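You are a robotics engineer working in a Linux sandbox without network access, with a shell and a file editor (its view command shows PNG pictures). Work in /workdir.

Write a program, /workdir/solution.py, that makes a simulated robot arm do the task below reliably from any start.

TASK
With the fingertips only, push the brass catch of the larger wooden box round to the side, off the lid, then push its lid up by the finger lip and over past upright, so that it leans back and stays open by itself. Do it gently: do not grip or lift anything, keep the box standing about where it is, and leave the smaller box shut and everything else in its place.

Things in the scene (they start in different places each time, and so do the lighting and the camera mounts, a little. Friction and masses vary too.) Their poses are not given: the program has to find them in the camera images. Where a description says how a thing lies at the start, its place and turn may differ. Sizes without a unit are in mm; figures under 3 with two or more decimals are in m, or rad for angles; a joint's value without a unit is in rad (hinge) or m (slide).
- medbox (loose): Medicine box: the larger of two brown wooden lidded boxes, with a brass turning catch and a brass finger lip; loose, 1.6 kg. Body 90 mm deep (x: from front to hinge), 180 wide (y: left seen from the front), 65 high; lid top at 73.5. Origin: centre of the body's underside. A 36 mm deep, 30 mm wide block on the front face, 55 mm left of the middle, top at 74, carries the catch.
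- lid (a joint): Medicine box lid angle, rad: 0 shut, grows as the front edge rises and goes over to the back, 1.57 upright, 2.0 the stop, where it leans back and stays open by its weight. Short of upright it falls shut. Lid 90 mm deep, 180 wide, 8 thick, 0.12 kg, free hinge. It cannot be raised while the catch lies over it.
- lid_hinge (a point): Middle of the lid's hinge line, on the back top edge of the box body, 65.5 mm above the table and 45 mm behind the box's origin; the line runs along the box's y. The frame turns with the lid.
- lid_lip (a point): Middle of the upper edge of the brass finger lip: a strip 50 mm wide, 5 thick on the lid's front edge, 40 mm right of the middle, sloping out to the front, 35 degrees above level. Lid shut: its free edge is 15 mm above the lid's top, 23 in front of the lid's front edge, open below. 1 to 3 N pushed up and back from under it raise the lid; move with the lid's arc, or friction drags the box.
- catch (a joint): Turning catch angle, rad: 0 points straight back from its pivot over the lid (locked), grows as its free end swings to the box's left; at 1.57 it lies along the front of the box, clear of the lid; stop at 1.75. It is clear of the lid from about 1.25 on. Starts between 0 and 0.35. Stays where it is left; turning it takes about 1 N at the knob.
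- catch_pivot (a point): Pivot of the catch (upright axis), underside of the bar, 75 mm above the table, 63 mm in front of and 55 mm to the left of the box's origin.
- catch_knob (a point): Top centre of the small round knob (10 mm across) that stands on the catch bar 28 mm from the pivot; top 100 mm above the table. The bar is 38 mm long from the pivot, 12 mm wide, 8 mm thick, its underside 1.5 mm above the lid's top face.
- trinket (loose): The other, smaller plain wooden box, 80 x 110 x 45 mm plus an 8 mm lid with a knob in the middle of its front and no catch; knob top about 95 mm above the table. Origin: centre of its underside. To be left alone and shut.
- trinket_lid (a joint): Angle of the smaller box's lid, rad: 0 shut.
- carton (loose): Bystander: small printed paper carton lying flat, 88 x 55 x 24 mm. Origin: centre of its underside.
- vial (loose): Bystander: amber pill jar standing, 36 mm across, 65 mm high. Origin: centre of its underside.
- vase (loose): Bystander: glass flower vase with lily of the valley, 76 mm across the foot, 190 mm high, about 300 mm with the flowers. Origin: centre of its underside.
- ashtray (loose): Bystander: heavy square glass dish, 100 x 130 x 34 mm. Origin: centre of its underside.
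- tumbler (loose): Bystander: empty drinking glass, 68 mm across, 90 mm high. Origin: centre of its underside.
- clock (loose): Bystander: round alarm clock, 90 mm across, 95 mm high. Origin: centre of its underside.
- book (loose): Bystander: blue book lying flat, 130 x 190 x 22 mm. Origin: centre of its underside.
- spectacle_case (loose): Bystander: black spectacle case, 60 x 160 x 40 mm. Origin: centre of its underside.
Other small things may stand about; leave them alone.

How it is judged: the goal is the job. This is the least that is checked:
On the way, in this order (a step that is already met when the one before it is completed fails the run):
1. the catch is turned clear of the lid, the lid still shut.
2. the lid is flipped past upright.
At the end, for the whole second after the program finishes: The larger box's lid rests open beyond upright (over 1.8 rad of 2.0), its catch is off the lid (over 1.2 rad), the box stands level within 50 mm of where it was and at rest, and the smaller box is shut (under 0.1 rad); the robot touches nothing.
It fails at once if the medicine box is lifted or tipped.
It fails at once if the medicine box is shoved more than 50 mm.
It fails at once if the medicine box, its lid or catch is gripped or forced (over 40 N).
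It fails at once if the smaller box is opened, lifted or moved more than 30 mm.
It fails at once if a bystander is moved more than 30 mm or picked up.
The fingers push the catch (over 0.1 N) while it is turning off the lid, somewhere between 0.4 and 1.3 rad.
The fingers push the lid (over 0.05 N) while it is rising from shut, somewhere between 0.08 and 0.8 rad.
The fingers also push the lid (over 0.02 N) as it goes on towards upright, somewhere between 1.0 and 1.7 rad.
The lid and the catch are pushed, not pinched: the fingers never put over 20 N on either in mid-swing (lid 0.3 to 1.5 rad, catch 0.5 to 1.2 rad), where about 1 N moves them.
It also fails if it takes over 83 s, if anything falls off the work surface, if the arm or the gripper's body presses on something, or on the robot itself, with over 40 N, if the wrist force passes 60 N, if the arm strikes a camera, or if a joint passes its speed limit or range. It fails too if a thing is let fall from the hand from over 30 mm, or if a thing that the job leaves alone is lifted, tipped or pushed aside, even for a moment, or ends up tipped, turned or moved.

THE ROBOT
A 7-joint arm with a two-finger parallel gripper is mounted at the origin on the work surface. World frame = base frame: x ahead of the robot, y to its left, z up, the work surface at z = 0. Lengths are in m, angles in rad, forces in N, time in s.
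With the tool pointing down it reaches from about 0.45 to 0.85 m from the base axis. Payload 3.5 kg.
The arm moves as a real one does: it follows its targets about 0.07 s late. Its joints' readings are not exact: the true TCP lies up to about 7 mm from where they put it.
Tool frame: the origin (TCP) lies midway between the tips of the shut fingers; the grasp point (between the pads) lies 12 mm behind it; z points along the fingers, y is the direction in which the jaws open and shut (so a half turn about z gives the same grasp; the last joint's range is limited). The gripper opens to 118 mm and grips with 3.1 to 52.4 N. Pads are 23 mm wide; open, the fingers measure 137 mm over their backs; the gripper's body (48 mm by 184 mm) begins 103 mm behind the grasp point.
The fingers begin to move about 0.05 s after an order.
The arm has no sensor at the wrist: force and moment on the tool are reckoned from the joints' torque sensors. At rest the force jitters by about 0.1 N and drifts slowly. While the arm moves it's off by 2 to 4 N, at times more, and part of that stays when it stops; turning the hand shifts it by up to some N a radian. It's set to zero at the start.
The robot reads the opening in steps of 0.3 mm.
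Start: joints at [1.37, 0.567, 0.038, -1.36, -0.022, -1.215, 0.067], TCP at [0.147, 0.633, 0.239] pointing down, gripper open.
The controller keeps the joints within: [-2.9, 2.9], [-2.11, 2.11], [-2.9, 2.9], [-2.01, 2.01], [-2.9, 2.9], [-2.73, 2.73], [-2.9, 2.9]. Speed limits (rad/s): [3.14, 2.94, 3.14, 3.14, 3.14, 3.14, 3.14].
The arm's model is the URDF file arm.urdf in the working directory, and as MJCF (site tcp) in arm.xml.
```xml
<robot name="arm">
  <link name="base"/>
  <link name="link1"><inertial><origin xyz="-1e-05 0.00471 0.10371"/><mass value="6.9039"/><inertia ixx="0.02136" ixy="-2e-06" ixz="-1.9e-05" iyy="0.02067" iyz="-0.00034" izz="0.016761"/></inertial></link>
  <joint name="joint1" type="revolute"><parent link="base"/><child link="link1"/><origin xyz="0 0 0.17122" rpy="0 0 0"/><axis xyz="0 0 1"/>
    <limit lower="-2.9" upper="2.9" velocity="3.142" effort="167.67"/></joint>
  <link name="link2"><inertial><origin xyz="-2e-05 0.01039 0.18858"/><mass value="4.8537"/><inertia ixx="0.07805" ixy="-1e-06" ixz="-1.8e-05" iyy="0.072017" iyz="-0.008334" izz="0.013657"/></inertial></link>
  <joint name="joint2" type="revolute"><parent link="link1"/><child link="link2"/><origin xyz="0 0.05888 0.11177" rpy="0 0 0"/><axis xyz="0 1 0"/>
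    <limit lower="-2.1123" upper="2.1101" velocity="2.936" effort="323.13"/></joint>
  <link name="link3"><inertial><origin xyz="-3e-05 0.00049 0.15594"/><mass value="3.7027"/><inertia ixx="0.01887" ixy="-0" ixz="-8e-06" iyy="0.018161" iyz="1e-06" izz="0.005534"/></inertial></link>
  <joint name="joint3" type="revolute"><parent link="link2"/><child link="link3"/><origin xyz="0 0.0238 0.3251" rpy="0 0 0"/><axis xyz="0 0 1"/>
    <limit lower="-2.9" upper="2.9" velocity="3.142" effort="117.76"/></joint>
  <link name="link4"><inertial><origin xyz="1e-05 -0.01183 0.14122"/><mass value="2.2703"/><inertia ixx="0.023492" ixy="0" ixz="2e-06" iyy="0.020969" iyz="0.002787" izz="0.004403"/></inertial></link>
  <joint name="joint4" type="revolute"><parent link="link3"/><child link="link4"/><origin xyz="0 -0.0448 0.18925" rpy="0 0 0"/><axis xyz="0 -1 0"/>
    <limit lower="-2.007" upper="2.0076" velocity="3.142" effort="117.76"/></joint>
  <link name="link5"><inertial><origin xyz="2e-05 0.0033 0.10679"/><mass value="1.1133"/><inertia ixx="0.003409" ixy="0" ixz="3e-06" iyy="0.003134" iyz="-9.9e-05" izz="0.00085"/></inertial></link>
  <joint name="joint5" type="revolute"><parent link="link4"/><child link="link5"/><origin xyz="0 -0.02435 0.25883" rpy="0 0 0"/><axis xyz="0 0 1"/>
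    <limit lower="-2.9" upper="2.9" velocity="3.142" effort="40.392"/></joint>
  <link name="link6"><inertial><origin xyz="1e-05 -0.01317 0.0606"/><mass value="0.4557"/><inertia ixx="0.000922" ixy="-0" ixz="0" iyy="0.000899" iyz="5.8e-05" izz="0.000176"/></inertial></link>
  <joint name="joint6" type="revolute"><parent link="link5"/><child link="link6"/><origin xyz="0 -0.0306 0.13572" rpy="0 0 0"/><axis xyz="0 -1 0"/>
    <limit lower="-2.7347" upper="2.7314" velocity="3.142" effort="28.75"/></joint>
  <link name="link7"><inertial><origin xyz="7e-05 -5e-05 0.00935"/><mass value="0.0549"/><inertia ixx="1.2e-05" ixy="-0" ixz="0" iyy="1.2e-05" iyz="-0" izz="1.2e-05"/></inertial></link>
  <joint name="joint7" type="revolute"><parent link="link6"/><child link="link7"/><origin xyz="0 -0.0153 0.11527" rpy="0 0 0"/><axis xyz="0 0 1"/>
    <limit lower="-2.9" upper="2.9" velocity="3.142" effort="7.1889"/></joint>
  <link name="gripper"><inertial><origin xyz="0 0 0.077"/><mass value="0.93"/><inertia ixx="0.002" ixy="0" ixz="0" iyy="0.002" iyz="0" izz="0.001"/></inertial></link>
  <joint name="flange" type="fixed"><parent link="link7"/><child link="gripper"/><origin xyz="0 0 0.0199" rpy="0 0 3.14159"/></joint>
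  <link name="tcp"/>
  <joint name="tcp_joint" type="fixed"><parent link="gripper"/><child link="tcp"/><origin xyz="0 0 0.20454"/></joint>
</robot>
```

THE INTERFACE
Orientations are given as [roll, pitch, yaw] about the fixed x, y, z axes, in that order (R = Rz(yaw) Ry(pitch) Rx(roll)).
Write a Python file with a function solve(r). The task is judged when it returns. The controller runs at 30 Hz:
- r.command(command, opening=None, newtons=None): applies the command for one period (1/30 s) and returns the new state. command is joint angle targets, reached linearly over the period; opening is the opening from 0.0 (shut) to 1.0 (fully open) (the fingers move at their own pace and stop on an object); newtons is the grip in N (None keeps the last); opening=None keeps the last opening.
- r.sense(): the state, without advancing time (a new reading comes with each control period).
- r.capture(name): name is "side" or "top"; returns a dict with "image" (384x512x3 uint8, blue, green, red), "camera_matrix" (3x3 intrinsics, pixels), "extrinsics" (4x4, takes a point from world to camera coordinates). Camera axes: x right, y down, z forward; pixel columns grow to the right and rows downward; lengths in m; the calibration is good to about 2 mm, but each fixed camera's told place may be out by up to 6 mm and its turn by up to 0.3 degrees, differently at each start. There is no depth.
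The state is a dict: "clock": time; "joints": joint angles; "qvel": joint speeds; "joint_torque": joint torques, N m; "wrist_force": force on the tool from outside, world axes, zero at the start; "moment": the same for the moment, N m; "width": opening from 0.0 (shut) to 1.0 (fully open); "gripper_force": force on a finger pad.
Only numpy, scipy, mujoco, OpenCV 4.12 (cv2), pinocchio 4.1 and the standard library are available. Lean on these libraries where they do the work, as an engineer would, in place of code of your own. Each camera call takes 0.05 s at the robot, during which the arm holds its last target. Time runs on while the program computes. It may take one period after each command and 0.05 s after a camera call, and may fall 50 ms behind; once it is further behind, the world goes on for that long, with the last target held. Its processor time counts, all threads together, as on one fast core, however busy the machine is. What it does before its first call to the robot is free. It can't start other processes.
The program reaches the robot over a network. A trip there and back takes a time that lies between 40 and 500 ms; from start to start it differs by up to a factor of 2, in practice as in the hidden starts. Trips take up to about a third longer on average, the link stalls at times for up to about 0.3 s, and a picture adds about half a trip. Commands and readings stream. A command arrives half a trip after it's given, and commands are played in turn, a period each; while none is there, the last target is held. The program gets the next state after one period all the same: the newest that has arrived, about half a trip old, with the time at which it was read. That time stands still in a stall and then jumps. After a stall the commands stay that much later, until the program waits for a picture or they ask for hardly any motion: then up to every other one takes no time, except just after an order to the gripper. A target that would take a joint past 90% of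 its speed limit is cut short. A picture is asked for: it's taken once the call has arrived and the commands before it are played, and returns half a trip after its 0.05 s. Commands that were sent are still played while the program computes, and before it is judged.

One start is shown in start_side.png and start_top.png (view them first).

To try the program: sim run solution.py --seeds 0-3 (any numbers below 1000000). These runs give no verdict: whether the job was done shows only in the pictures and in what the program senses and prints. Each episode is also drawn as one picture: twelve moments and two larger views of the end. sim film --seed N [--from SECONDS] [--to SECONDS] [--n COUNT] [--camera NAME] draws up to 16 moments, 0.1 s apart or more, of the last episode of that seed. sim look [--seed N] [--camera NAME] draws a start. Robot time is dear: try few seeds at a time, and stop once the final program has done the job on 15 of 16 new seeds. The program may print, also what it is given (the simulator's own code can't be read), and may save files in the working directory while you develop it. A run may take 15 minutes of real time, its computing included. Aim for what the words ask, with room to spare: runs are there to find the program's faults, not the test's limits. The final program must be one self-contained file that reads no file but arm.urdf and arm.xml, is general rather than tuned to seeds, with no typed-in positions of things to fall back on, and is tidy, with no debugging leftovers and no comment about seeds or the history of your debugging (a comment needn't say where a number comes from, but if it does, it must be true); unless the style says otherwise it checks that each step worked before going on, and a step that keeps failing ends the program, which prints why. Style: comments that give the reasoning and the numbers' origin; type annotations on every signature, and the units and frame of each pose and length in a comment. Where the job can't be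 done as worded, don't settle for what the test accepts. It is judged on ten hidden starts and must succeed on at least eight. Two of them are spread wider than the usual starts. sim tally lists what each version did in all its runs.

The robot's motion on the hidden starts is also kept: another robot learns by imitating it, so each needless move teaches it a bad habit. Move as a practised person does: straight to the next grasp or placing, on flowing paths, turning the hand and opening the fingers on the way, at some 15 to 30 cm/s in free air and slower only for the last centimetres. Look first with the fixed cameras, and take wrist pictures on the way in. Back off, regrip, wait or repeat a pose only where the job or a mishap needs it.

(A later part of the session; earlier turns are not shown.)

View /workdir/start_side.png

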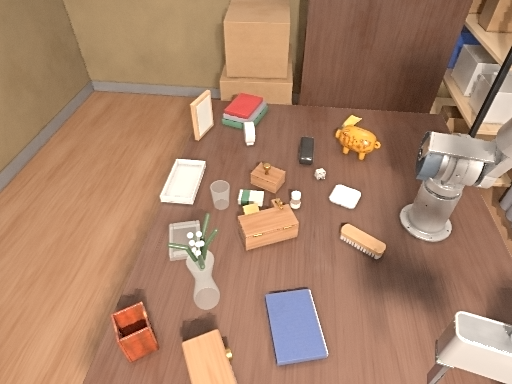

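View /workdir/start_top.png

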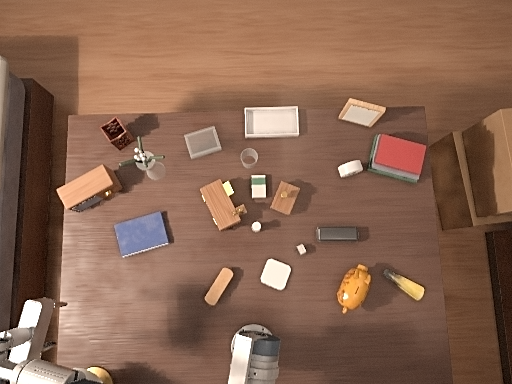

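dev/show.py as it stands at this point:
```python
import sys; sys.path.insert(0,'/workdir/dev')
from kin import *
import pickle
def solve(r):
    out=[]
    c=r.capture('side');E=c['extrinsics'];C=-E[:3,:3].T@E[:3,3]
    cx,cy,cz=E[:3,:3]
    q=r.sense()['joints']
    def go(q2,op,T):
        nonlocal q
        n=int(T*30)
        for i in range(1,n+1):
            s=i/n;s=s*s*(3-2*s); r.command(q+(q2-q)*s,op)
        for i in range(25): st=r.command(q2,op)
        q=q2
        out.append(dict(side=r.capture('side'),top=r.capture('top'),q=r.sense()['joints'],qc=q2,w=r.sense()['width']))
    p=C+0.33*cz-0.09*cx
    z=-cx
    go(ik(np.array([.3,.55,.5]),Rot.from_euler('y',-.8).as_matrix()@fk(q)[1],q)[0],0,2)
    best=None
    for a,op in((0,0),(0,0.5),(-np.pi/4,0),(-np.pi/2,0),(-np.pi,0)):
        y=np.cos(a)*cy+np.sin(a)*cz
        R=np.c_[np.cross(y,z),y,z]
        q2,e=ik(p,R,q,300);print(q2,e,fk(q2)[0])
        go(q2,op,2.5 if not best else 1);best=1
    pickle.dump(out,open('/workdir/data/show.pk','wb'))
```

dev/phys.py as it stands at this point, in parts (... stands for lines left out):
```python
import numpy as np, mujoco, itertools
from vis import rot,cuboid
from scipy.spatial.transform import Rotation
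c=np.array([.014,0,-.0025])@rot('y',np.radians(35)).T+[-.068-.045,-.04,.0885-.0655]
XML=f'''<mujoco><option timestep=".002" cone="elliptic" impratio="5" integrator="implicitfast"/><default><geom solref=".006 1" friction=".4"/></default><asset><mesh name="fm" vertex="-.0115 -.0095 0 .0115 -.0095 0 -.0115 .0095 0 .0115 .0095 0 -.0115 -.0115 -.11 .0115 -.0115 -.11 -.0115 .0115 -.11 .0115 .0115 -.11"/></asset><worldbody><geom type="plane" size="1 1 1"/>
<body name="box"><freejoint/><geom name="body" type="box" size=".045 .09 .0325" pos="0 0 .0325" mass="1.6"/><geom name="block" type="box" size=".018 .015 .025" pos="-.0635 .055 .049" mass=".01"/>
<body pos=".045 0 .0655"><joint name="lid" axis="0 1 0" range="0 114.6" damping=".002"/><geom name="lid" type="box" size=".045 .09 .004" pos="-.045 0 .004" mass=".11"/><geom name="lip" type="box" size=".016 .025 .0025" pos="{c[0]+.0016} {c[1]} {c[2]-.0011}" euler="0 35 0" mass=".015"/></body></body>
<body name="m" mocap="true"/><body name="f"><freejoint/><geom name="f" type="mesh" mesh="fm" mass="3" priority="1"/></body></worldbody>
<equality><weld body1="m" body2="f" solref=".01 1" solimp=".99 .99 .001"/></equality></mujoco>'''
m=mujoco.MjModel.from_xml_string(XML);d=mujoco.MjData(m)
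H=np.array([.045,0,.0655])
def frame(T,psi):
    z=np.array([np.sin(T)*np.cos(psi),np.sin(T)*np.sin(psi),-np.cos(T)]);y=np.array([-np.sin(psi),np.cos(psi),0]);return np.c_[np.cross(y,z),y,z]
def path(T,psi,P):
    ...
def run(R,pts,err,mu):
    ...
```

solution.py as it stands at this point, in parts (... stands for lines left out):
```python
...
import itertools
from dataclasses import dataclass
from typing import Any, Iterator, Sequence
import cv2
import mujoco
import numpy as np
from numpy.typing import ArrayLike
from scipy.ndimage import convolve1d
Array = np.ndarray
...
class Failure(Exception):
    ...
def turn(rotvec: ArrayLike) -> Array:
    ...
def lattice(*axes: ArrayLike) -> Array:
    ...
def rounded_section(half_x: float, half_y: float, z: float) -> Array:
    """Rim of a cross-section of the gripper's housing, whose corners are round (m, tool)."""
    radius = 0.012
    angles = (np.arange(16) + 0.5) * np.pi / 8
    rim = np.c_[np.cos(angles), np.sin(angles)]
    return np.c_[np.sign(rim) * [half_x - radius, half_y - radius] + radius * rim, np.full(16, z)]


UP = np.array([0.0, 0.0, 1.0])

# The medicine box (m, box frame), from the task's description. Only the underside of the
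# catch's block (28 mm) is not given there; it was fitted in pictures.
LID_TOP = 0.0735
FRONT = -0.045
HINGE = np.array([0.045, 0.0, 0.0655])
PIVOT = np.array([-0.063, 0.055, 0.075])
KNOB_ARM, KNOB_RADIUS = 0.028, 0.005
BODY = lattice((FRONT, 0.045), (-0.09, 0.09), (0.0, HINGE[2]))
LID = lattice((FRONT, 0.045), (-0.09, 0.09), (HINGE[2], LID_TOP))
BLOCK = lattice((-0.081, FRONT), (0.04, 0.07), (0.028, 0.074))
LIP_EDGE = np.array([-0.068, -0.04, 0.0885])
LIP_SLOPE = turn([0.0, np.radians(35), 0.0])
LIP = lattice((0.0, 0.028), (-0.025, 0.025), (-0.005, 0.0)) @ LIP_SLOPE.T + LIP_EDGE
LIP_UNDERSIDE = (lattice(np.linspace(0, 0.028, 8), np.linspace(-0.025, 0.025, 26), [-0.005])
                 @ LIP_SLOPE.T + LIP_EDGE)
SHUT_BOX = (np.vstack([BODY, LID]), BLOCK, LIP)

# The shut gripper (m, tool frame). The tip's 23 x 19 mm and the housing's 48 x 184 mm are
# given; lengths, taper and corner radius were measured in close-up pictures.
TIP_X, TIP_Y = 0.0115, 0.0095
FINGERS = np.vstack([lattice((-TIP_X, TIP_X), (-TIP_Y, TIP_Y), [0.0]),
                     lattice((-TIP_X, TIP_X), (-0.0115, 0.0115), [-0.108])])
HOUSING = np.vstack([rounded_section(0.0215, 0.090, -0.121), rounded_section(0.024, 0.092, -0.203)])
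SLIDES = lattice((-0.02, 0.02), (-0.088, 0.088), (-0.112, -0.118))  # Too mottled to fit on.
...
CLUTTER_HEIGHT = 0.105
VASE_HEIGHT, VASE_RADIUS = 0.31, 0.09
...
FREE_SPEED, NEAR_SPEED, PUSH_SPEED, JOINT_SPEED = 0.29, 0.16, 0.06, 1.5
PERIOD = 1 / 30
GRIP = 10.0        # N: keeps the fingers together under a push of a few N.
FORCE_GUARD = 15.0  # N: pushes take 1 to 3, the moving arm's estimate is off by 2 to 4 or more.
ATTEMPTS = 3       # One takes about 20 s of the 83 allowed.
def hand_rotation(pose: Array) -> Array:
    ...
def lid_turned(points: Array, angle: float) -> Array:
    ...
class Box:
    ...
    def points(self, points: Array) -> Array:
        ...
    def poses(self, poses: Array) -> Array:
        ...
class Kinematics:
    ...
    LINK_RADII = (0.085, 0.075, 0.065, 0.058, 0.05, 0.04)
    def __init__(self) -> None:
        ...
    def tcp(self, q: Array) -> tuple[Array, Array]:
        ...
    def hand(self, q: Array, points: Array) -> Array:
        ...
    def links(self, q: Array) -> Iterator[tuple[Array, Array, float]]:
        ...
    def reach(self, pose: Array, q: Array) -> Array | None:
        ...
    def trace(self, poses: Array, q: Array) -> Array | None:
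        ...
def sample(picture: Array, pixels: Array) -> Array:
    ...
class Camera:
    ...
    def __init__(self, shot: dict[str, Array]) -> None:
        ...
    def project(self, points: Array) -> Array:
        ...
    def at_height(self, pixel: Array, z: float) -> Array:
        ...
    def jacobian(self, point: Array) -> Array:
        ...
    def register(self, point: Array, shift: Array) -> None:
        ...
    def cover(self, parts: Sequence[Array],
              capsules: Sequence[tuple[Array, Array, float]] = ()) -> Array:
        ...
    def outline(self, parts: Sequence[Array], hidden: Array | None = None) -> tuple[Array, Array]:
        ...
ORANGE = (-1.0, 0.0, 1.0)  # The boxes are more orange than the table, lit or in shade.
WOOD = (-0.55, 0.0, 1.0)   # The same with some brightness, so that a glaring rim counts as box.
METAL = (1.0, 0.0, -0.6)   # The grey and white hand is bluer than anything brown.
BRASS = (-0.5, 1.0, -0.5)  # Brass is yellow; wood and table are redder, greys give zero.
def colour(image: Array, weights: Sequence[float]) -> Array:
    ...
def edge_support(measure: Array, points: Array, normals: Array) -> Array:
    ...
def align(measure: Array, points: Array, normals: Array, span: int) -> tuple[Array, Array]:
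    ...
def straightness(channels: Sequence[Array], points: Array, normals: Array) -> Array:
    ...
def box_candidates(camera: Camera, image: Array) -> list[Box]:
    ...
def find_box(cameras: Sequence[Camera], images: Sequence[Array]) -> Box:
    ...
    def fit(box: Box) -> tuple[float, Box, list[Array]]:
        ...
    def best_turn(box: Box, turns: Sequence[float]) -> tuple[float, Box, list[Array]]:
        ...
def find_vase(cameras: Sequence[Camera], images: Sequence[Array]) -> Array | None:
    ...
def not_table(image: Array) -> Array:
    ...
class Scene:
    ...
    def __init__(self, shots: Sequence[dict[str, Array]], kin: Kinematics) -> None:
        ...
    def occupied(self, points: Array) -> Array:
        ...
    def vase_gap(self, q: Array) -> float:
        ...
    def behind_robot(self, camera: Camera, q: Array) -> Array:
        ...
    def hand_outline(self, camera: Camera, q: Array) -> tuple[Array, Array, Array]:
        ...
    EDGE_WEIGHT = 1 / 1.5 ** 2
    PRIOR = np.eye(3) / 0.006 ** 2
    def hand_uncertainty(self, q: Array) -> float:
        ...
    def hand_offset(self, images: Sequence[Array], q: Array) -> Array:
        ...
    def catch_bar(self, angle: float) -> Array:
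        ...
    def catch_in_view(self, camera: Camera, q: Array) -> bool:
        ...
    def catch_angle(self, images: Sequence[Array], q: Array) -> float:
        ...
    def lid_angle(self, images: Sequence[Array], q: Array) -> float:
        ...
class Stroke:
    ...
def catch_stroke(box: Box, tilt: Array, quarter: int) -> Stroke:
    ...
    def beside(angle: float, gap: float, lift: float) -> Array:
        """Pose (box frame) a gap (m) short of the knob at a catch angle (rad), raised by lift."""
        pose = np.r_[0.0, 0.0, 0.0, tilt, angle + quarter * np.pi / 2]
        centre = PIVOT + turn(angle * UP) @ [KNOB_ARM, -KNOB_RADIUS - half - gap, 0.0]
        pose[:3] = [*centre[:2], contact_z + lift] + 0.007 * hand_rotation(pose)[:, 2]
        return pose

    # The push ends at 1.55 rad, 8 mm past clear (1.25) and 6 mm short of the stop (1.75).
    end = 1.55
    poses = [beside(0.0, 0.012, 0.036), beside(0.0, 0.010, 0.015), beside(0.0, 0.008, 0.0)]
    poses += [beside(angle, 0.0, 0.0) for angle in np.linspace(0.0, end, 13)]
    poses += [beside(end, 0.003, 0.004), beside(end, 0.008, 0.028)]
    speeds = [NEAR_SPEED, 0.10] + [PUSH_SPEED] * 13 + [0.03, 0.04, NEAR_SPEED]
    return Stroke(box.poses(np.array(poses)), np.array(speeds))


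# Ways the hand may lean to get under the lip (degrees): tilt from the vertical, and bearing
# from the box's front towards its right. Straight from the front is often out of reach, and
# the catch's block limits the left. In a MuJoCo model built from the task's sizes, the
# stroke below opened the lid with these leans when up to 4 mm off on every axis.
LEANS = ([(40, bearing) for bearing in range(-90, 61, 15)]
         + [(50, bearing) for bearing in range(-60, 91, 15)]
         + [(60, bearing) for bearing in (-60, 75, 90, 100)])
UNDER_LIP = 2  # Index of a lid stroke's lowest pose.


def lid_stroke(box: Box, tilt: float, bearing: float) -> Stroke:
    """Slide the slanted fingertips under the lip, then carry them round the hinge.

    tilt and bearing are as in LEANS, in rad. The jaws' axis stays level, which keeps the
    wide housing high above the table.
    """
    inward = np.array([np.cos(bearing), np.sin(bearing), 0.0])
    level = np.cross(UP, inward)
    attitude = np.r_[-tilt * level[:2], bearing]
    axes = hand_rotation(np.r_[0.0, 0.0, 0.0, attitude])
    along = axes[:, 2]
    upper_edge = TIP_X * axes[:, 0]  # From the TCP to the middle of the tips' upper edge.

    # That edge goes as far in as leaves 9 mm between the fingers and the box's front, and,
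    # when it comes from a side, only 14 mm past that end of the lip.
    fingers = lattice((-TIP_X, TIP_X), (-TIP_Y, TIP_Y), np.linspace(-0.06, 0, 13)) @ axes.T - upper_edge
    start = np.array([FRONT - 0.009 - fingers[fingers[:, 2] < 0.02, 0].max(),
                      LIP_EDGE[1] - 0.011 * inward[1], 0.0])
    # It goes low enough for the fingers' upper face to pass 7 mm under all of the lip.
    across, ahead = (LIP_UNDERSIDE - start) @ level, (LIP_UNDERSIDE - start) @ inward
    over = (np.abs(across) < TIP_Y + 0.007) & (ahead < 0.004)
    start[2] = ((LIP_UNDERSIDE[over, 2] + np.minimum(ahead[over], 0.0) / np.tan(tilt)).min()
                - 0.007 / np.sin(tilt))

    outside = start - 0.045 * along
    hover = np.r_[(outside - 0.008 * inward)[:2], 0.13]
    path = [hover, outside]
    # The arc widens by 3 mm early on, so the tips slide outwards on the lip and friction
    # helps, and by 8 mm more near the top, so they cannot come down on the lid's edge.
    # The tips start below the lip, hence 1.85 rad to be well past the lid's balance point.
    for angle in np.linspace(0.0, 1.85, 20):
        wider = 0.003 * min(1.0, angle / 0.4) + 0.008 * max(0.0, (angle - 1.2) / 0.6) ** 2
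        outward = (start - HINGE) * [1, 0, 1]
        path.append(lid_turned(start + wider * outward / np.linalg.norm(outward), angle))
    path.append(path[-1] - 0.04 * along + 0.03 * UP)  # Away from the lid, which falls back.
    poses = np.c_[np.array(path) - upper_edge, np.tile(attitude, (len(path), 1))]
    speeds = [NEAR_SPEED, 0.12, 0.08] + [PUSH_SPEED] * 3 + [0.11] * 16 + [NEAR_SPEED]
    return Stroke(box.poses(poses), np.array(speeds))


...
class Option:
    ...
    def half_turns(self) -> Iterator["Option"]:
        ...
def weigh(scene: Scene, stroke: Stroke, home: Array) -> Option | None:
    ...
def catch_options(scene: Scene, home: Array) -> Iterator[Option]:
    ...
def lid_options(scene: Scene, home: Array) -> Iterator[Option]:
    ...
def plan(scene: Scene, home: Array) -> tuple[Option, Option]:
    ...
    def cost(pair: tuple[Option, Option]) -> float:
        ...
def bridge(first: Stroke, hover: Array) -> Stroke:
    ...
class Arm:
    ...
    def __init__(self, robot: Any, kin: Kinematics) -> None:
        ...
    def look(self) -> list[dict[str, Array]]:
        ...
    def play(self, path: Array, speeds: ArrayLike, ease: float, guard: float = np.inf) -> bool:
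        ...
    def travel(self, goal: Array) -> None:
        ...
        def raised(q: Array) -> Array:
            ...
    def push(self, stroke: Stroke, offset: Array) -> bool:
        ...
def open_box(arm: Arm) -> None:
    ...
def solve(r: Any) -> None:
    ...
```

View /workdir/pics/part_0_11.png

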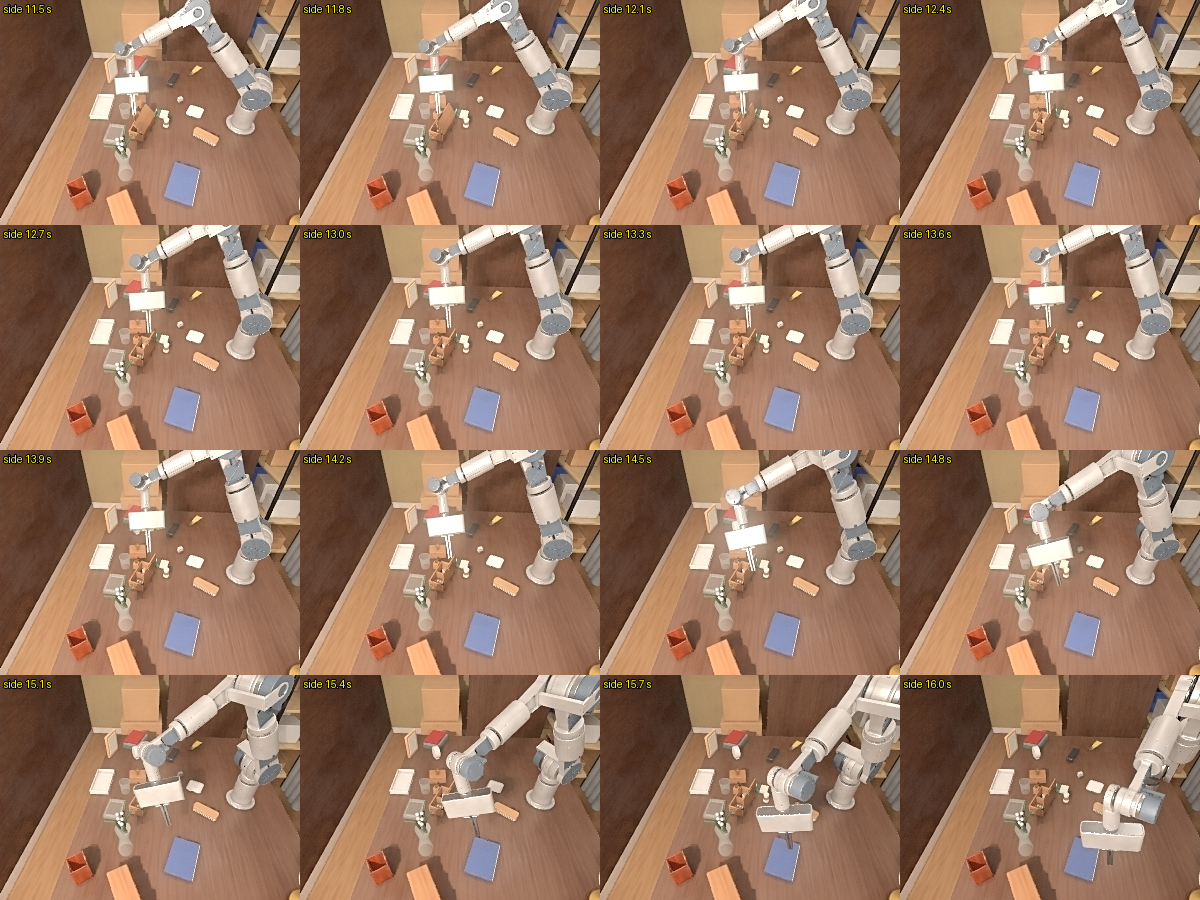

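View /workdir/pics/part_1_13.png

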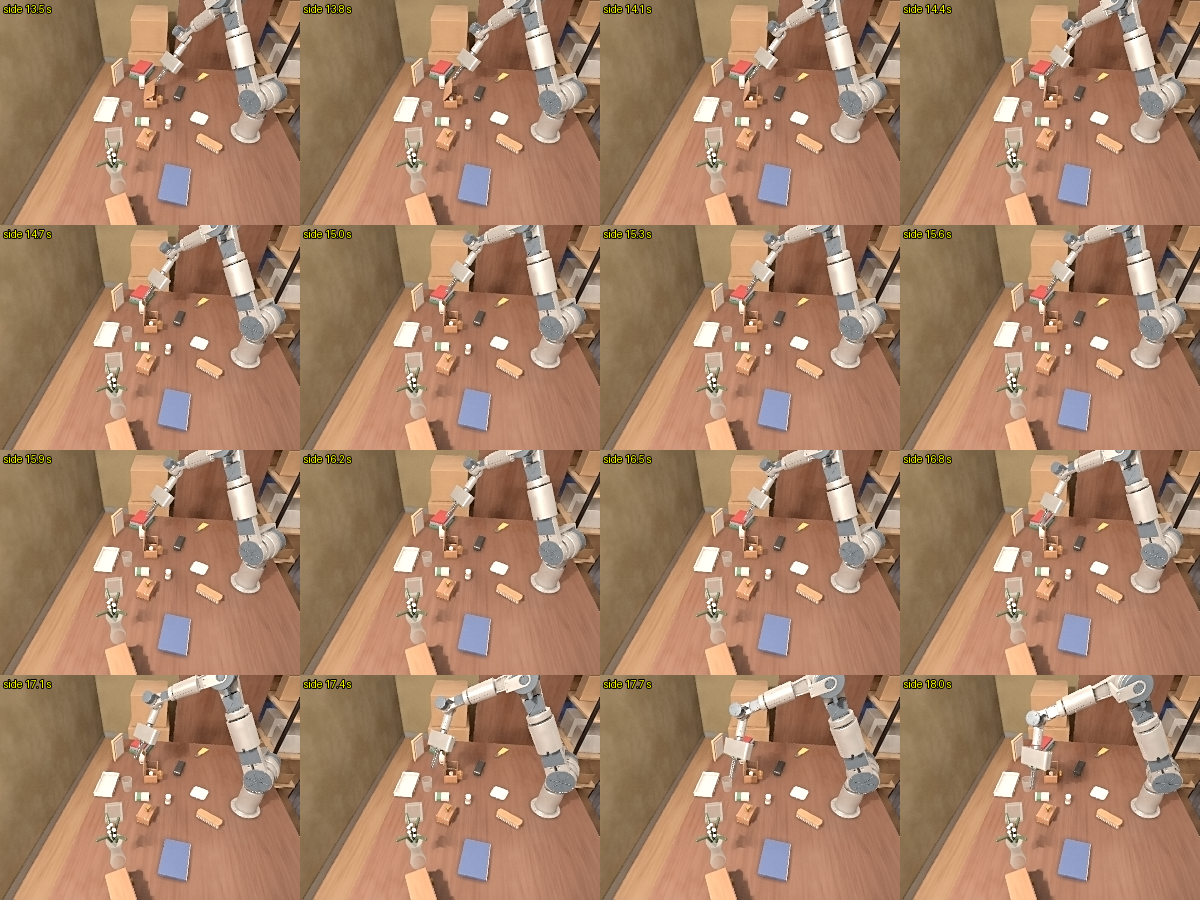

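```bash
cd /workdir; python3 - <<'E'
s=open('solution.py').read()
a=s.index("    # The arc widens by 3 mm early on");b=s.index("    path.append(path[-1] - 0.04 * along")
s=s[:a]+'''    outward = (start - HINGE) * [1, 0, 1] / np.linalg.norm((start - HINGE)[[0, 2]])

    def on_arc(angle: float) -> Array:
        """Where the tips' upper edge is (m, box frame) after turning by angle (rad).

        The arc widens by 3 mm early on, so the tips slide outwards on the lip and friction
        helps, and by more near the top, so they cannot come down on the lid's edge.
        """
        wider = np.interp(angle, (0.0, 0.4, 1.3, 1.9), (0.0, P['g'], P['g'], P['g']+P['late']))
        return lid_turned(start + wider * outward, angle)

    # Hinge friction holds the lid still for a while past upright, so the tips go on until they
    # meet it where it would be at LID_PUSHED. They trail the lid by 0.1 to 0.3 rad.
    underside = lid_turned(np.vstack([LIP_UNDERSIDE, LID_UNDERSIDE]), LID_PUSHED)
    for end in np.arange(LID_PUSHED - 0.1, LID_PUSHED + 0.4, 0.02):
        inside = (underside - on_arc(end) + upper_edge) @ axes
        if np.any((np.abs(inside[:, 0]) < TIP_X) & (np.abs(inside[:, 1]) < TIP_Y) & (inside[:, 2] < 0)):
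            break
    path += [on_arc(angle) for angle in np.linspace(0.0, end, 20)]
    P['end']=end
'''+s[b:]
s=s.replace("UNDER_LIP = 2 ","P=dict(g=.003,late=.008)\nLID_PUSHED = 1.88  # rad: where the push leaves the lid, with its lip 13 mm short of the stop.\nUNDER_LIP = 2 ")
s=s.replace("SHUT_BOX = (","LID_UNDERSIDE = lattice(np.linspace(FRONT, FRONT + 0.03, 11), np.linspace(-0.09, 0.0, 46), [HINGE[2]])\nSHUT_BOX = (")
open('solution.py','w').write(s)
E
cat > dev/tune2.py <<'E'
import sys;sys.path[:0]=['/workdir','/workdir/dev']
import solution as S, phys, mujoco, numpy as np, itertools
from multiprocessing import Pool
X=phys.XML.replace('damping=".002"','damping=".003" frictionloss="FR"').replace('<body pos=".045 0 .0655">','<geom type="cylinder" size=".009 .006" pos="-.063 .055 .081" mass=".001"/><geom type="cylinder" size=".005 .012" pos="-.063 .083 .088" mass=".001"/><body pos=".045 0 .0655">')
def ev(a):
    T,psi,P,e,fr=a;S.P.update(P)
    phys.m=mujoco.MjModel.from_xml_string(X.replace('FR',str(fr)));phys.d=mujoco.MjData(phys.m)
    st=S.lid_stroke(S.Box(np.zeros(3),0.),np.radians(T),np.radians(psi));p=st.poses[:,:3]
    L=np.r_[0,np.cumsum(np.linalg.norm(np.diff(p,axis=0),axis=1))];t=np.arange(0,L[-1],.003)
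    pts=np.c_[[np.interp(t,L,c) for c in p.T]].T;R=S.hand_rotation(st.poses[0])
    r=np.array([phys.run(R,pts,np.array(er)*e,mu) for er in [(0,0,0)]+list(itertools.product((-1,1),repeat=3)) for mu in(.4,1.2)])
    return '%d/%d e%.2f lid %.2f..%.2f %4.1fN %.1fmm'%(T,psi,S.P['end'],r[:,0].min(),r[:,0].max(),r[:,1].max(),r[:,3].max()*1e3)
if __name__=='__main__':
  with Pool(4) as p:
    for mod in sys.argv[1:]:
        P=dict(g=.003,late=.008,e=.004,fr=.025);P.update(eval('dict(%s)'%mod));print(mod)
        o=p.map(ev,[(T,b,P,P['e'],P['fr']) for T,b in S.LEANS])
        for i in range(0,len(o),4): print(' | '.join(o[i:i+4]))
E
python3 dev/tune2.py "" "late=.004" "late=0"
```

```text

40/-90 e2.18 lid 1.87..2.00 142.4N 1.1mm | 40/-75 e2.12 lid 1.88..2.00  4.2N 0.1mm | 40/-60 e2.10 lid 1.94..2.00  3.2N 0.1mm | 40/-45 e2.12 lid 2.00..2.00  3.8N 0.7mm
40/-30 e2.16 lid 2.00..2.00  4.2N 0.0mm | 40/-15 e2.16 lid 2.00..2.00 65.5N 0.0mm | 40/0 e2.14 lid 2.00..2.00  6.2N 0.1mm | 40/15 e2.16 lid 2.00..2.00 62.9N 0.0mm
40/30 e2.16 lid 2.00..2.00  4.2N 0.0mm | 40/45 e2.12 lid 2.00..2.00  6.0N 1.2mm | 40/60 e2.10 lid 1.94..2.00  3.2N 0.2mm | 50/-60 e2.02 lid 1.89..2.00  3.3N 0.0mm
50/-45 e2.02 lid 1.97..2.00  4.3N 0.0mm | 50/-30 e2.02 lid 2.00..2.01  4.4N 0.0mm | 50/-15 e2.02 lid 1.90..2.00  4.7N 0.0mm | 50/0 e2.00 lid 1.88..2.00  5.9N 0.1mm
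50/15 e2.02 lid 1.90..2.00  4.7N 0.1mm | 50/30 e2.02 lid 1.98..2.01  4.9N 0.0mm | 50/45 e2.02 lid 1.97..2.00  4.3N 0.1mm | 50/60 e2.02 lid 1.89..2.00  3.3N 0.1mm
50/75 e2.04 lid 1.88..2.00  1.8N 0.0mm | 50/90 e2.06 lid 1.89..2.00  4.8N 0.0mm | 60/-60 e1.96 lid 1.88..2.00  3.4N 0.0mm | 60/75 e1.96 lid 1.88..2.00  5.8N 0.1mm
60/90 e2.00 lid 2.00..2.00  9.6N 0.1mm | 60/100 e1.98 lid 1.82..2.01  3.6N 0.0mm
late=.004
40/-90 e2.14 lid 1.93..2.00 142.4N 1.1mm | 40/-75 e2.10 lid 1.91..2.00  3.8N 0.1mm | 40/-60 e2.08 lid 1.89..2.00  3.2N 0.1mm | 40/-45 e2.10 lid 1.91..2.00  3.8N 0.7mm
40/-30 e2.14 lid 2.00..2.00 139.0N 0.1mm | 40/-15 e2.14 lid 2.00..2.00  4.6N 0.0mm | 40/0 e2.10 lid 1.88..2.00  6.5N 0.1mm | 40/15 e2.14 lid 2.00..2.00  4.6N 0.1mm
40/30 e2.14 lid 2.00..2.00 132.9N 0.1mm | 40/45 e2.10 lid 1.90..2.00  6.0N 1.2mm | 40/60 e2.08 lid 1.89..2.00  2.7N 0.2mm | 50/-60 e2.00 lid 1.88..2.00  3.3N 0.0mm
50/-45 e2.00 lid 1.88..2.00  4.1N 0.0mm | 50/-30 e2.00 lid 2.00..2.00  4.5N 0.0mm | 50/-15 e2.00 lid 2.00..2.00  4.8N 0.0mm | 50/0 e2.00 lid 2.00..2.00 84.2N 0.1mm
50/15 e2.00 lid 2.00..2.00  4.8N 0.1mm | 50/30 e2.00 lid 2.00..2.00  4.5N 0.0mm | 50/45 e2.00 lid 1.88..2.00  4.1N 0.1mm | 50/60 e2.00 lid 1.87..2.00  3.3N 0.0mm
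50/75 e2.02 lid 1.90..2.00  2.8N 0.0mm | 50/90 e2.04 lid 1.90..2.00  4.7N 0.0mm | 60/-60 e1.94 lid 1.90..2.00  4.3N 0.0mm | 60/75 e1.94 lid 1.86..2.00  7.5N 0.1mm
60/90 e1.98 lid 2.00..2.00  9.0N 0.1mm | 60/100 e1.96 lid 2.00..2.00  3.1N 0.0mm
late=0
40/-90 e2.10 lid 1.88..2.00 142.4N 1.1mm | 40/-75 e2.10 lid 2.00..2.00  3.8N 0.1mm | 40/-60 e2.08 lid 2.00..2.00  8.7N 0.1mm | 40/-45 e2.08 lid 2.00..2.00 22.7N 0.7mm
40/-30 e2.12 lid 2.00..2.00  4.2N 0.0mm | 40/-15 e2.10 lid 1.93..2.00  4.6N 0.0mm | 40/0 e2.08 lid 1.89..2.00  7.4N 0.1mm | 40/15 e2.10 lid 1.93..2.00  4.7N 0.0mm
40/30 e2.12 lid 2.00..2.00  4.2N 0.0mm | 40/45 e2.08 lid 2.00..2.00 22.1N 1.2mm | 40/60 e2.08 lid 2.00..2.00  8.5N 0.2mm | 50/-60 e1.98 lid 1.89..2.00 14.1N 0.0mm
50/-45 e1.98 lid 1.90..2.00  4.4N 0.0mm | 50/-30 e1.98 lid 2.00..2.00  8.9N 0.0mm | 50/-15 e1.98 lid 2.00..2.00 124.7N 0.0mm | 50/0 e1.98 lid 1.95..2.00  8.4N 0.1mm
50/15 e1.98 lid 2.00..2.00 121.5N 0.1mm | 50/30 e1.98 lid 2.00..2.00  5.0N 0.1mm | 50/45 e1.98 lid 1.90..2.00  4.3N 0.1mm | 50/60 e1.98 lid 1.89..2.00 13.6N 0.0mm
50/75 e1.98 lid 1.87..2.00 12.7N 0.0mm | 50/90 e2.00 lid 1.87..2.00  6.4N 0.0mm | 60/-60 e1.90 lid 1.86..2.00  5.7N 0.0mm | 60/75 e1.92 lid 1.87..2.00  6.7N 0.0mm
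60/90 e1.92 lid 1.88..2.00  7.0N 0.1mm | 60/100 e1.94 lid 2.00..2.00  3.7N 0.0mm
```

```bash
cd /workdir; cat > dev/t3.py <<'E'
from tune2 import *
S.P.update(g=.003,late=.004)
for T,psi in((40,-90),(40,30),(50,0)):
    m=phys.m=mujoco.MjModel.from_xml_string(X.replace('FR','.025'));d=phys.d=mujoco.MjData(phys.m)
    st=S.lid_stroke(S.Box(np.zeros(3),0.),np.radians(T),np.radians(psi));p=st.poses[:,:3]
    L=np.r_[0,np.cumsum(np.linalg.norm(np.diff(p,axis=0),axis=1))];t=np.arange(0,L[-1],.003)
    pts=np.c_[[np.interp(t,L,c) for c in p.T]].T;R=S.hand_rotation(st.poses[0])
    for er in [(0,0,0)]+list(itertools.product((-1,1),repeat=3)):
        r=phys.run(R,pts,np.array(er)*.004,1.2)
        if r[1]>15:
            print(T,psi,er,np.round(r,2))
            ms=mujoco.mj_step;seen=[]
            def st_(m,d,n):
                ms(m,d,n);f=np.zeros(6)
                for j,c in enumerate(d.contact):
                    mujoco.mj_contactForce(m,d,j,f)
                    if f[0]>15 and m.geom('f').id in c.geom and len(seen)<2: seen.append(1);print('   ',[m.geom(g).name for g in c.geom],c.pos.round(4),c.frame[:3].round(2),round(c.dist,4),d.qpos[7].round(2))
            mujoco.mj_step=st_;phys.run(R,pts,np.array(er)*.004,1.2);mujoco.mj_step=ms
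E
cd dev; python3 t3.py
```

```text
40 -90 (-1, 1, -1) [  2.   142.41   0.     0.    -0.     1.85  -0.  ]
    ['', 'f'] [-0.0631  0.0461  0.0868] [-0.   -0.77  0.64] -0.0 -0.0
    ['', 'f'] [-0.0631  0.0461  0.0868] [ 0.   -0.77  0.64] -0.0 -0.0
40 -90 (1, 1, -1) [  2.   123.     0.     0.    -0.     1.85  -0.  ]
    ['', 'f'] [-0.063   0.046   0.0868] [ 0.   -0.77  0.64] -0.0 -0.0
    ['', 'f'] [-0.063   0.046   0.0868] [ 0.   -0.77  0.64] -0.0 -0.0
40 30 (-1, -1, -1) [  2.   115.79   0.     0.    -0.     1.9    1.89]
    ['lid', 'f'] [ 0.063  -0.065   0.1536] [-0. -0.  1.] -0.0001 1.77
    ['lid', 'f'] [ 0.0637 -0.065   0.1534] [-0. -0.  1.] -0.0002 1.78
40 30 (-1, 1, -1) [  2.   132.89   0.     0.    -0.     1.9    1.89]
    ['lid', 'f'] [ 0.063  -0.057   0.1536] [-0. -0.  1.] -0.0001 1.77
    ['lid', 'f'] [ 0.0637 -0.057   0.1534] [-0. -0.  1.] -0.0002 1.78
50 0 (1, -1, 1) [ 2.   84.22  0.    0.   -0.    1.88  1.88]
    ['lid', 'f'] [ 0.0669 -0.0345  0.1527] [ 0.23 -0.    0.97] -0.0001 1.81
    ['lid', 'f'] [ 0.0669 -0.0535  0.1527] [ 0.23 -0.    0.97] -0.0001 1.81
50 0 (1, 1, 1) [ 2.   82.35  0.    0.   -0.    1.88  1.88]
    ['lid', 'f'] [ 0.0669 -0.0265  0.1527] [ 0.23 -0.    0.97] -0.0001 1.81
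    ['lid', 'f'] [ 0.0669 -0.0455  0.1527] [ 0.23 -0.    0.97] -0.0001 1.81
```

```bash
cd /workdir; python3 - <<'E'
s=open('solution.py').read()
a=s.index("    outward = (start - HINGE) * [1, 0, 1] /");b=s.index("    path.append(path[-1] - 0.04 * along")
s=s[:a]+'''    # The arc widens by 3 mm early on, so the tips slide outwards on the lip and friction helps.
    radial = (start - HINGE) * [1, 0, 1]
    for angle in np.linspace(0.0, np.arctan2(-radial[0], radial[2]), 18):
        wider = np.interp(angle,(0,.4,1.2,1.7),(0,P['g'],P['g'],P['g']+P['late']))
        path.append(lid_turned(start + wider * radial / np.linalg.norm(radial), angle))
    # Hinge friction holds the lid for a while past upright, so the tips push on until they meet
    # it where it would be at LID_PUSHED. They keep level: sinking, they could land on its edge.
    underside = lid_turned(np.vstack([LIP_UNDERSIDE, LID_UNDERSIDE]), LID_PUSHED)
    for onward in np.arange(0.0, 0.055, 0.002):
        end = path[-1] + [onward, 0.0, 0.0]
        x, y, z = ((underside - end + upper_edge) @ axes).T
        if np.any((np.abs(x) < TIP_X) & (np.abs(y) < TIP_Y) & (z < 0)):
            break
    path += [(path[-1] + end) / 2, end]
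    P['end']=onward*10
'''+s[b:]
s=s.replace("range(-90, 61, 15)","range(-75, 61, 15)")
open('solution.py','w').write(s)
E
python3 dev/tune2.py "late=0" "late=.003" "late=0,fr=.05,e=.004"
```

```text
late=0
40/-75 e0.46 lid 1.87..2.00  3.7N 0.1mm | 40/-60 e0.48 lid 1.95..2.00  2.8N 0.1mm | 40/-45 e0.48 lid 1.89..2.00  3.8N 0.7mm | 40/-30 e0.50 lid 2.00..2.00  4.0N 0.0mm
40/-15 e0.52 lid 2.00..2.00  4.7N 0.0mm | 40/0 e0.50 lid 1.91..2.00  6.1N 0.1mm | 40/15 e0.52 lid 2.00..2.00  4.7N 0.0mm | 40/30 e0.50 lid 2.00..2.00  4.1N 0.0mm
40/45 e0.48 lid 1.89..2.00  6.0N 1.2mm | 40/60 e0.48 lid 1.95..2.00  3.4N 0.2mm | 50/-60 e0.42 lid 1.88..2.00 22.4N 0.0mm | 50/-45 e0.42 lid 1.89..2.00  3.7N 0.0mm
50/-30 e0.44 lid 2.00..2.00  4.6N 0.0mm | 50/-15 e0.44 lid 2.00..2.01  4.6N 0.0mm | 50/0 e0.42 lid 1.89..2.00  6.3N 0.1mm | 50/15 e0.44 lid 2.00..2.00  4.6N 0.1mm
50/30 e0.44 lid 2.00..2.00  4.6N 0.0mm | 50/45 e0.42 lid 1.88..2.00  3.8N 0.1mm | 50/60 e0.42 lid 1.89..2.00 24.3N 0.0mm | 50/75 e0.38 lid 1.87..2.00  4.7N 0.0mm
50/90 e0.36 lid 1.88..2.00  6.3N 0.0mm | 60/-60 e0.36 lid 1.88..2.00  4.1N 0.0mm | 60/75 e0.32 lid 1.86..2.00  7.2N 0.1mm | 60/90 e0.32 lid 2.00..2.01  6.9N 0.1mm
60/100 e0.42 lid 2.00..2.00  4.0N 0.0mm
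late=.003
40/-75 e0.52 lid 1.84..2.00  3.3N 0.1mm | 40/-60 e0.52 lid 1.88..2.00  2.8N 0.1mm | 40/-45 e0.52 lid 1.92..2.00  3.8N 0.7mm | 40/-30 e0.54 lid 2.00..2.01  4.0N 0.0mm
40/-15 e0.54 lid 1.92..2.00  4.7N 0.0mm | 40/0 e0.54 lid 2.00..2.01  6.1N 0.1mm | 40/15 e0.54 lid 1.92..2.00  4.7N 0.0mm | 40/30 e0.54 lid 2.00..2.01  4.1N 0.0mm
40/45 e0.52 lid 1.90..2.00  6.0N 1.2mm | 40/60 e0.52 lid 1.89..2.00  3.4N 0.2mm | 50/-60 e0.44 lid 1.88..2.00  3.3N 0.0mm | 50/-45 e0.46 lid 1.91..2.00  3.7N 0.0mm
50/-30 e0.46 lid 2.00..2.00  4.6N 0.0mm | 50/-15 e0.46 lid 1.93..2.00  4.6N 0.0mm | 50/0 e0.46 lid 1.94..2.00  6.3N 0.1mm | 50/15 e0.46 lid 1.93..2.00  4.6N 0.1mm
50/30 e0.46 lid 2.00..2.00  4.6N 0.0mm | 50/45 e0.46 lid 1.90..2.00  3.7N 0.1mm | 50/60 e0.44 lid 1.88..2.00  3.3N 0.0mm | 50/75 e0.44 lid 1.88..2.00  3.0N 0.0mm
50/90 e0.38 lid 1.88..2.01  4.0N 0.0mm | 60/-60 e0.40 lid 1.88..2.00  4.0N 0.1mm | 60/75 e0.38 lid 1.88..2.00  4.5N 0.1mm | 60/90 e0.36 lid 2.00..2.00  7.4N 0.2mm
60/100 e0.54 lid 1.88..2.00  3.7N 0.0mm
late=0,fr=.05,e=.004
40/-75 e0.46 lid 1.88..2.00  4.0N 0.1mm | 40/-60 e0.48 lid 1.89..2.00  3.9N 0.1mm | 40/-45 e0.48 lid 1.89..2.00  4.7N 0.7mm | 40/-30 e0.50 lid 1.90..2.00  5.3N 0.0mm
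40/-15 e0.52 lid 1.91..2.00  6.1N 0.1mm | 40/0 e0.50 lid 1.90..2.00  6.8N 0.2mm | 40/15 e0.52 lid 1.91..2.00  6.0N 0.2mm | 40/30 e0.50 lid 1.90..2.00  5.4N 0.1mm
40/45 e0.48 lid 1.89..2.00  6.0N 1.2mm | 40/60 e0.48 lid 1.89..2.00  3.6N 0.2mm | 50/-60 e0.42 lid 1.88..2.00 22.3N 0.0mm | 50/-45 e0.42 lid 1.88..2.00  6.3N 0.0mm
50/-30 e0.44 lid 1.91..2.00  5.7N 0.1mm | 50/-15 e0.44 lid 1.90..2.00  6.2N 0.1mm | 50/0 e0.42 lid 1.88..2.00  7.0N 0.3mm | 50/15 e0.44 lid 1.90..2.00  5.7N 0.2mm
50/30 e0.44 lid 1.91..2.00  5.4N 0.2mm | 50/45 e0.42 lid 1.88..2.00  6.5N 0.1mm | 50/60 e0.42 lid 1.88..2.00 24.1N 0.1mm | 50/75 e0.38 lid 1.87..2.00  6.4N 0.0mm
50/90 e0.36 lid 1.88..2.00  7.3N 0.1mm | 60/-60 e0.36 lid 1.87..2.00  7.7N 0.1mm | 60/75 e0.32 lid 1.85..2.00  9.8N 0.2mm | 60/90 e0.32 lid 1.89..2.00  9.5N 0.4mm
60/100 e0.42 lid 1.92..2.00  5.3N 0.1mm
```

```bash
cd /workdir; python3 - <<'E'
s=open('solution.py').read()
s=s.replace("np.interp(angle,(0,.4,1.2,1.7),(0,P['g'],P['g'],P['g']+P['late']))","np.interp(angle, (0.0, 0.4, 1.2, 1.7), (0.0, 0.003, 0.003, 0.006))")
s=s.replace("    P['end']=onward*10\n","").replace("P=dict(g=.003,late=.008)\n","")
s=s.replace("LID_PUSHED = 1.88  # rad: where the push leaves the lid, with its lip 13 mm short of the stop.","LID_PUSHED = 1.82  # rad: far enough for the lid to sink back, with its lip 20 mm short of the stop.")
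s=s.replace("    # The arc widens by 3 mm early on, so the tips slide outwards on the lip and friction helps.","    # The arc widens by a few mm, so the tips slide outwards on the lip and friction helps.")
open('solution.py','w').write(s)
E
sed -i "s/;S.P.update(P)//; s/ e%.2f//; s/S.P\['end'\],//" dev/tune2.py; python3 dev/tune2.py "fr=.05"
cat > dev/hf.py <<'E'
import sys,pickle,glob;sys.path.insert(0,'/workdir')
from solution import *
np.set_printoptions(precision=1,suppress=True,linewidth=200)
kin=Kinematics()
def tensor(im):
    f=cv2.GaussianBlur(np.float32(im),(0,0),.6);gx=cv2.Scharr(f,-1,1,0)/20;gy=cv2.Scharr(f,-1,0,1)/20
    return [(a*b).sum(2) for a,b in((gx,gx),(gx,gy),(gy,gy))]
def st(T,p,n,fl):
    xx,xy,yy=(sample(t,p) for t in T);a=xx*n[:,0]**2+2*xy*n[:,0]*n[:,1]+yy*n[:,1]**2;b=xx+yy-a
    return (a-2*b)/(a+2*b+fl),a
G=np.arange(-8,8.01,.5);SH=lattice(G,G);O=lattice(*[np.arange(-20,20.1,1)*1e-3]*3)
def fit(sc,bg,I,qs,P,prior=np.zeros(3),sig=.007):
    tot=-.5*(((O-prior)/sig)**2).sum(1)*P['pw'];D=[]
    for c,b,i,q in zip(sc.cameras,bg,I,qs):
        p,n,J=sc.hand_outline(c,q)
        if len(p)<5: continue
        T=tensor(i);pp=p+SH[:,None]
        s=st(T,pp,n,P['fl'])[0].clip(P['lo'])*P['ws']-P['wb']*st(tensor(b),pp,n,P['fl'])[0].clip(0)
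        f=cv2.GaussianBlur(np.float32(i),(0,0),.6)+10;grey=np.log(f[...,0]/f[...,2])*P['gs']
        fb=cv2.GaussianBlur(np.float32(b),(0,0),.6)+10
        if P['gd']: grey=np.abs(grey-np.log(fb[...,0]/fb[...,2])*P['gs'])
        s=s+P['wg']*edge_support(grey,pp,n)+P['wm']*edge_support(colour(i,METAL),pp,n).clip(0)
        M=np.float32(s.sum(1).reshape(len(G),-1).T);u=(O@J.T+8)*2
        tot=tot+sample(M,u.reshape(41,-1,2)).ravel();D.append((T,p,n,J,s))
    o=O[tot.argmax()]
    w=np.exp((tot-tot.max())/P['tmp']);o=w@O/w.sum()
    return o
data={}
for f in sorted(glob.glob('data/r*.pk')):
    caps,log=pickle.load(open(f,'rb'));sc=Scene([caps[0][1],caps[1][1]],kin)
    if len(caps)>=8: data[f[6:-3]]=(sc,caps)
base=dict(pw=2,fl=200,lo=-1,ws=1,wb=1,wg=0,wm=0,gs=200,gd=0,tmp=2,meas=1,v=0)
if __name__=='__main__':
 for mod in sys.argv[1:]:
    P=dict(base);P.update(eval('dict(%s)'%mod));R=[]
    for s,(sc,caps) in data.items():
        bg=[caps[0][1]['image'],caps[1][1]['image']]
        r=np.array([fit(sc,bg,[c[1]['image'] for c in caps[k:k+2]],[c[3]['joints'] if P['meas'] else c[2] for c in caps[k:k+2]],P) for k in(2,4,6)])*1e3;R.append(r)
        if P['v']: print(s,*r)
    R=np.array(R);a=np.linalg.norm(R[:,1]-R[:,2],axis=1);b=np.linalg.norm(R[:,0]-R[:,1],axis=1)
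    print(mod,'| 4v6 %.2f'%np.sqrt((a**2).mean()),a,'| 2v4 %.2f'%np.sqrt((b**2).mean()),b)
E
python3 dev/hf.py "v=1" "meas=0" "wb=0" "wg=1" "wg=1,gd=1" "wm=1" "wg=1,wm=1" "wg=1,ws=0,wb=0,gd=1" "wg=1,fl=600" "wg=1,lo=0,wb=.5"
```

```text
fr=.05
40/-75 lid 1.79..2.00  3.2N 0.1mm | 40/-60 lid 1.81..2.00  3.9N 0.1mm | 40/-45 lid 1.83..2.00  4.7N 0.7mm | 40/-30 lid 1.84..2.00  5.3N 0.0mm
40/-15 lid 1.84..1.99  6.1N 0.1mm | 40/0 lid 1.84..1.99  6.8N 0.2mm | 40/15 lid 1.84..1.99  6.0N 0.1mm | 40/30 lid 1.84..2.00  5.4N 0.1mm
40/45 lid 1.83..2.00  6.0N 1.2mm | 40/60 lid 1.81..2.00  3.6N 0.2mm | 50/-60 lid 1.80..2.00  4.3N 0.0mm | 50/-45 lid 1.79..1.99  5.3N 0.0mm
50/-30 lid 1.84..2.00  5.7N 0.1mm | 50/-15 lid 1.82..2.00  6.2N 0.1mm | 50/0 lid 1.83..2.00  7.0N 0.3mm | 50/15 lid 1.82..2.00  5.7N 0.2mm
50/30 lid 1.84..2.00  5.4N 0.2mm | 50/45 lid 1.79..1.99  5.2N 0.1mm | 50/60 lid 1.80..2.00  4.3N 0.1mm | 50/75 lid 1.81..2.00  4.7N 0.0mm
50/90 lid 1.79..2.00  6.0N 0.1mm | 60/-60 lid 1.79..2.00  6.2N 0.1mm | 60/75 lid 1.81..2.00  6.1N 0.2mm | 60/90 lid 1.81..2.00  8.9N 0.3mm
60/100 lid 1.86..1.99  4.0N 0.1mm
0 [ 9.4  5.  -0.4] [8.9 4.5 0.1] [6.9 7.4 3.7]
1 [ 0.2 12.5  0.1] [-4.5 15.4  0.7] [ 1.3  5.4 -4.3]
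11 [-4.1  0.8  3.1] [-4.6  3.   4.3] [-5.8  2.1  1.7]
12 [5.4 5.4 0.4] [5.6 6.  6.4] [6.2 6.1 7.1]
13 [12.   2.4  0.8] [11.1  2.3  5. ] [10.3  4.7  6.5]
18 [5.2 3.3 0.1] [6.5 6.2 3.4] [ 2.9  3.9 -3.1]
2 [9.1 8.4 3.6] [10.3  3.7  1.8] [10.   7.   4.6]
21 [10.9 11.6 -0.8] [ 9.2 10.4  1.3] [10.  10.7  0.9]
5 [2.6 1.  1.7] [2.  0.4 3.3] [2.9 2.4 5.2]
6 [-0.5  0.5  2.3] [-3.2  2.  -1.5] [-4.1  1.2 -0.2]
v=1 | 4v6 5.43 [ 5.  12.6  3.   0.9  3.   7.8  4.3  1.   3.   1.8] | 2v4 4.20 [0.8 5.6 2.5 6.1 4.3 4.6 5.1 3.  1.8 4.8]
meas=0 | 4v6 6.15 [ 6.  10.3  2.2  3.   4.  11.6  6.8  1.8  4.1  2.3] | 2v4 4.80 [2.1 6.7 2.  6.5 4.7 5.9 6.1 3.6 3.1 4.2]
wb=0 | 4v6 5.58 [ 4.2 13.1  2.   1.5  2.8  8.1  4.6  3.1  2.6  1.8] | 2v4 4.13 [1.7 5.4 2.  4.8 4.6 5.1 2.9 4.4 2.5 5.5]
wg=1 | 4v6 4.87 [ 6.5 10.6  3.3  1.3  3.2  4.1  5.8  1.3  1.8  2. ] | 2v4 4.52 [2.8 6.3 2.6 6.1 5.3 4.4 4.7 3.2 3.8 4.3]
wg=1,gd=1 | 4v6 4.83 [ 3.2 12.5  3.8  2.   2.   4.8  4.1  1.6  0.8  1.3] | 2v4 4.48 [1.2 5.7 1.9 6.9 6.  4.5 5.1 2.7 3.2 4.2]
wm=1 | 4v6 4.93 [ 5.  12.1  2.9  1.1  2.1  4.6  5.5  1.   2.1  1.4] | 2v4 4.05 [1.7 5.1 1.7 5.7 5.1 3.8 4.9 2.2 2.9 4.5]
wg=1,wm=1 | 4v6 4.19 [6.6 7.  4.  1.2 2.8 3.3 6.  1.6 1.5 2.5] | 2v4 5.91 [ 2.8 13.6  2.4  5.8  5.6  4.5  4.9  2.7  3.9  4.6]
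wg=1,ws=0,wb=0,gd=1 | 4v6 5.06 [4.2 8.3 5.9 1.8 4.7 6.4 2.8 3.8 3.3 6. ] | 2v4 5.72 [1.6 5.1 1.1 7.8 9.9 4.  2.7 1.5 9.5 4.6]
wg=1,fl=600 | 4v6 3.97 [6.3 6.5 3.9 1.3 2.8 3.5 5.8 1.5 1.6 1.1] | 2v4 4.79 [2.6 8.5 2.1 5.3 6.3 3.8 3.8 3.  4.2 4.6]
wg=1,lo=0,wb=.5 | 4v6 5.02 [7.3 9.9 5.5 1.5 3.  3.4 5.9 1.9 2.6 1.2] | 2v4 4.87 [3.5 5.2 2.2 5.5 7.2 4.9 4.2 3.5 5.4 5.3]
```

```bash
cd /workdir; cat > dev/lag.py <<'E'
import sys,pickle;sys.path.insert(0,'/workdir')
from solution import *
np.set_printoptions(precision=1,suppress=True,linewidth=200)
kin=Kinematics()
for s in(0,2,18):
  caps,log=pickle.load(open(f'data/r{s}.pk','rb'))
  for k in(2,4,6):
    n=caps[k][4];g=kin.tcp(caps[k][2])[0]
    print(s,k,'cmd',np.array([np.linalg.norm(kin.tcp(q)[0]-g)*1e3 for q,_ in log[n-9:n]]),'meas',np.array([np.linalg.norm(kin.tcp(st['joints'])[0]-g)*1e3 for q,st in log[n-4:n]]),log[n-1][1]['clock'],[(c[3]['clock'],(kin.tcp(c[3]['joints'])[0]-g)*1e3) for c in caps[k:k+2]],log[n][1]['clock'] if n<len(log) else '')
  F=np.array([st['wrist_force'] for q,st in log]);print(np.abs(F).max(0))
E
python3 dev/lag.py
```

```text
0 2 cmd [4.7 3.  1.7 0.9 0.4 0.2 0.  0.  0. ] meas [55.3 47.6 29.1 23.5] 4.4667 [(4.9333, array([ 0.5, -0.1,  0.6])), (5.3667, array([ 0.1, -0.2,  0.1]))] 5.4
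0 4 cmd [18.3 13.3  8.8  5.2  2.6  1.   0.3  0.   0. ] meas [57.  51.7 46.2 40.8] 8.725 [(9.225, array([-0.5, -0.8,  0.3])), (9.7167, array([ 0.2, -0.8,  0.7]))] 9.75
0 6 cmd [16.4 11.5  7.3  4.   1.8  0.6  0.1  0.   0. ] meas [51.8 49.5 49.5 44.4] 13.45 [(14.0, array([0.5, 0.3, 1.2])), (14.5167, array([0.4, 0.1, 1.1]))] 
[7.9 5.  6.1]
2 2 cmd [5.6 3.6 2.2 1.2 0.6 0.2 0.1 0.  0. ] meas [26.4 20.4 15.2 10.9] 3.8333 [(4.25, array([0.1, 0.3, 0.3])), (4.6083, array([0.2, 0.2, 0.3]))] 4.6417
2 4 cmd [18.1 13.1  8.7  5.1  2.5  1.   0.3  0.   0. ] meas [56.9 51.6 41.1 35.8] 8.0167 [(8.45, array([-1.2, -1. , -1.6])), (8.8083, array([-0.3, -0. , -0.5]))] 8.8417
2 6 cmd [18.  13.   8.6  5.   2.5  1.   0.3  0.   0. ] meas [52.  49.6 46.3 41.4] 12.7083 [(13.125, array([0.2, 0.2, 0.7])), (13.6, array([0.2, 0.2, 0.7]))] 
[3.7 4.7 3.8]
18 2 cmd [5.  3.2 1.9 1.  0.5 0.2 0.1 0.  0. ] meas [61.9 49.9 42.4 33.9] 5.1083 [(5.6, array([0.4, 0.4, 0.5])), (5.95, array([0.4, 0.3, 0.5]))] 5.9833
18 4 cmd [15.7 10.9  6.9  3.8  1.7  0.6  0.1  0.   0. ] meas [47.  38.1 33.3 28.3] 8.8167 [(9.2, array([2.3, 0.5, 0.9])), (9.5333, array([ 0.5, -0.6,  0.4]))] 9.5667
18 6 cmd [16.3 11.4  7.2  4.   1.8  0.6  0.1  0.   0. ] meas [48.3 38.  34.2 29. ] 13.325 [(13.7, array([-0.4, -2.7, -0. ])), (14.1167, array([ 0.2, -0.2,  0.3]))] 14.1417
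[4.5 5.4 3.4]
```

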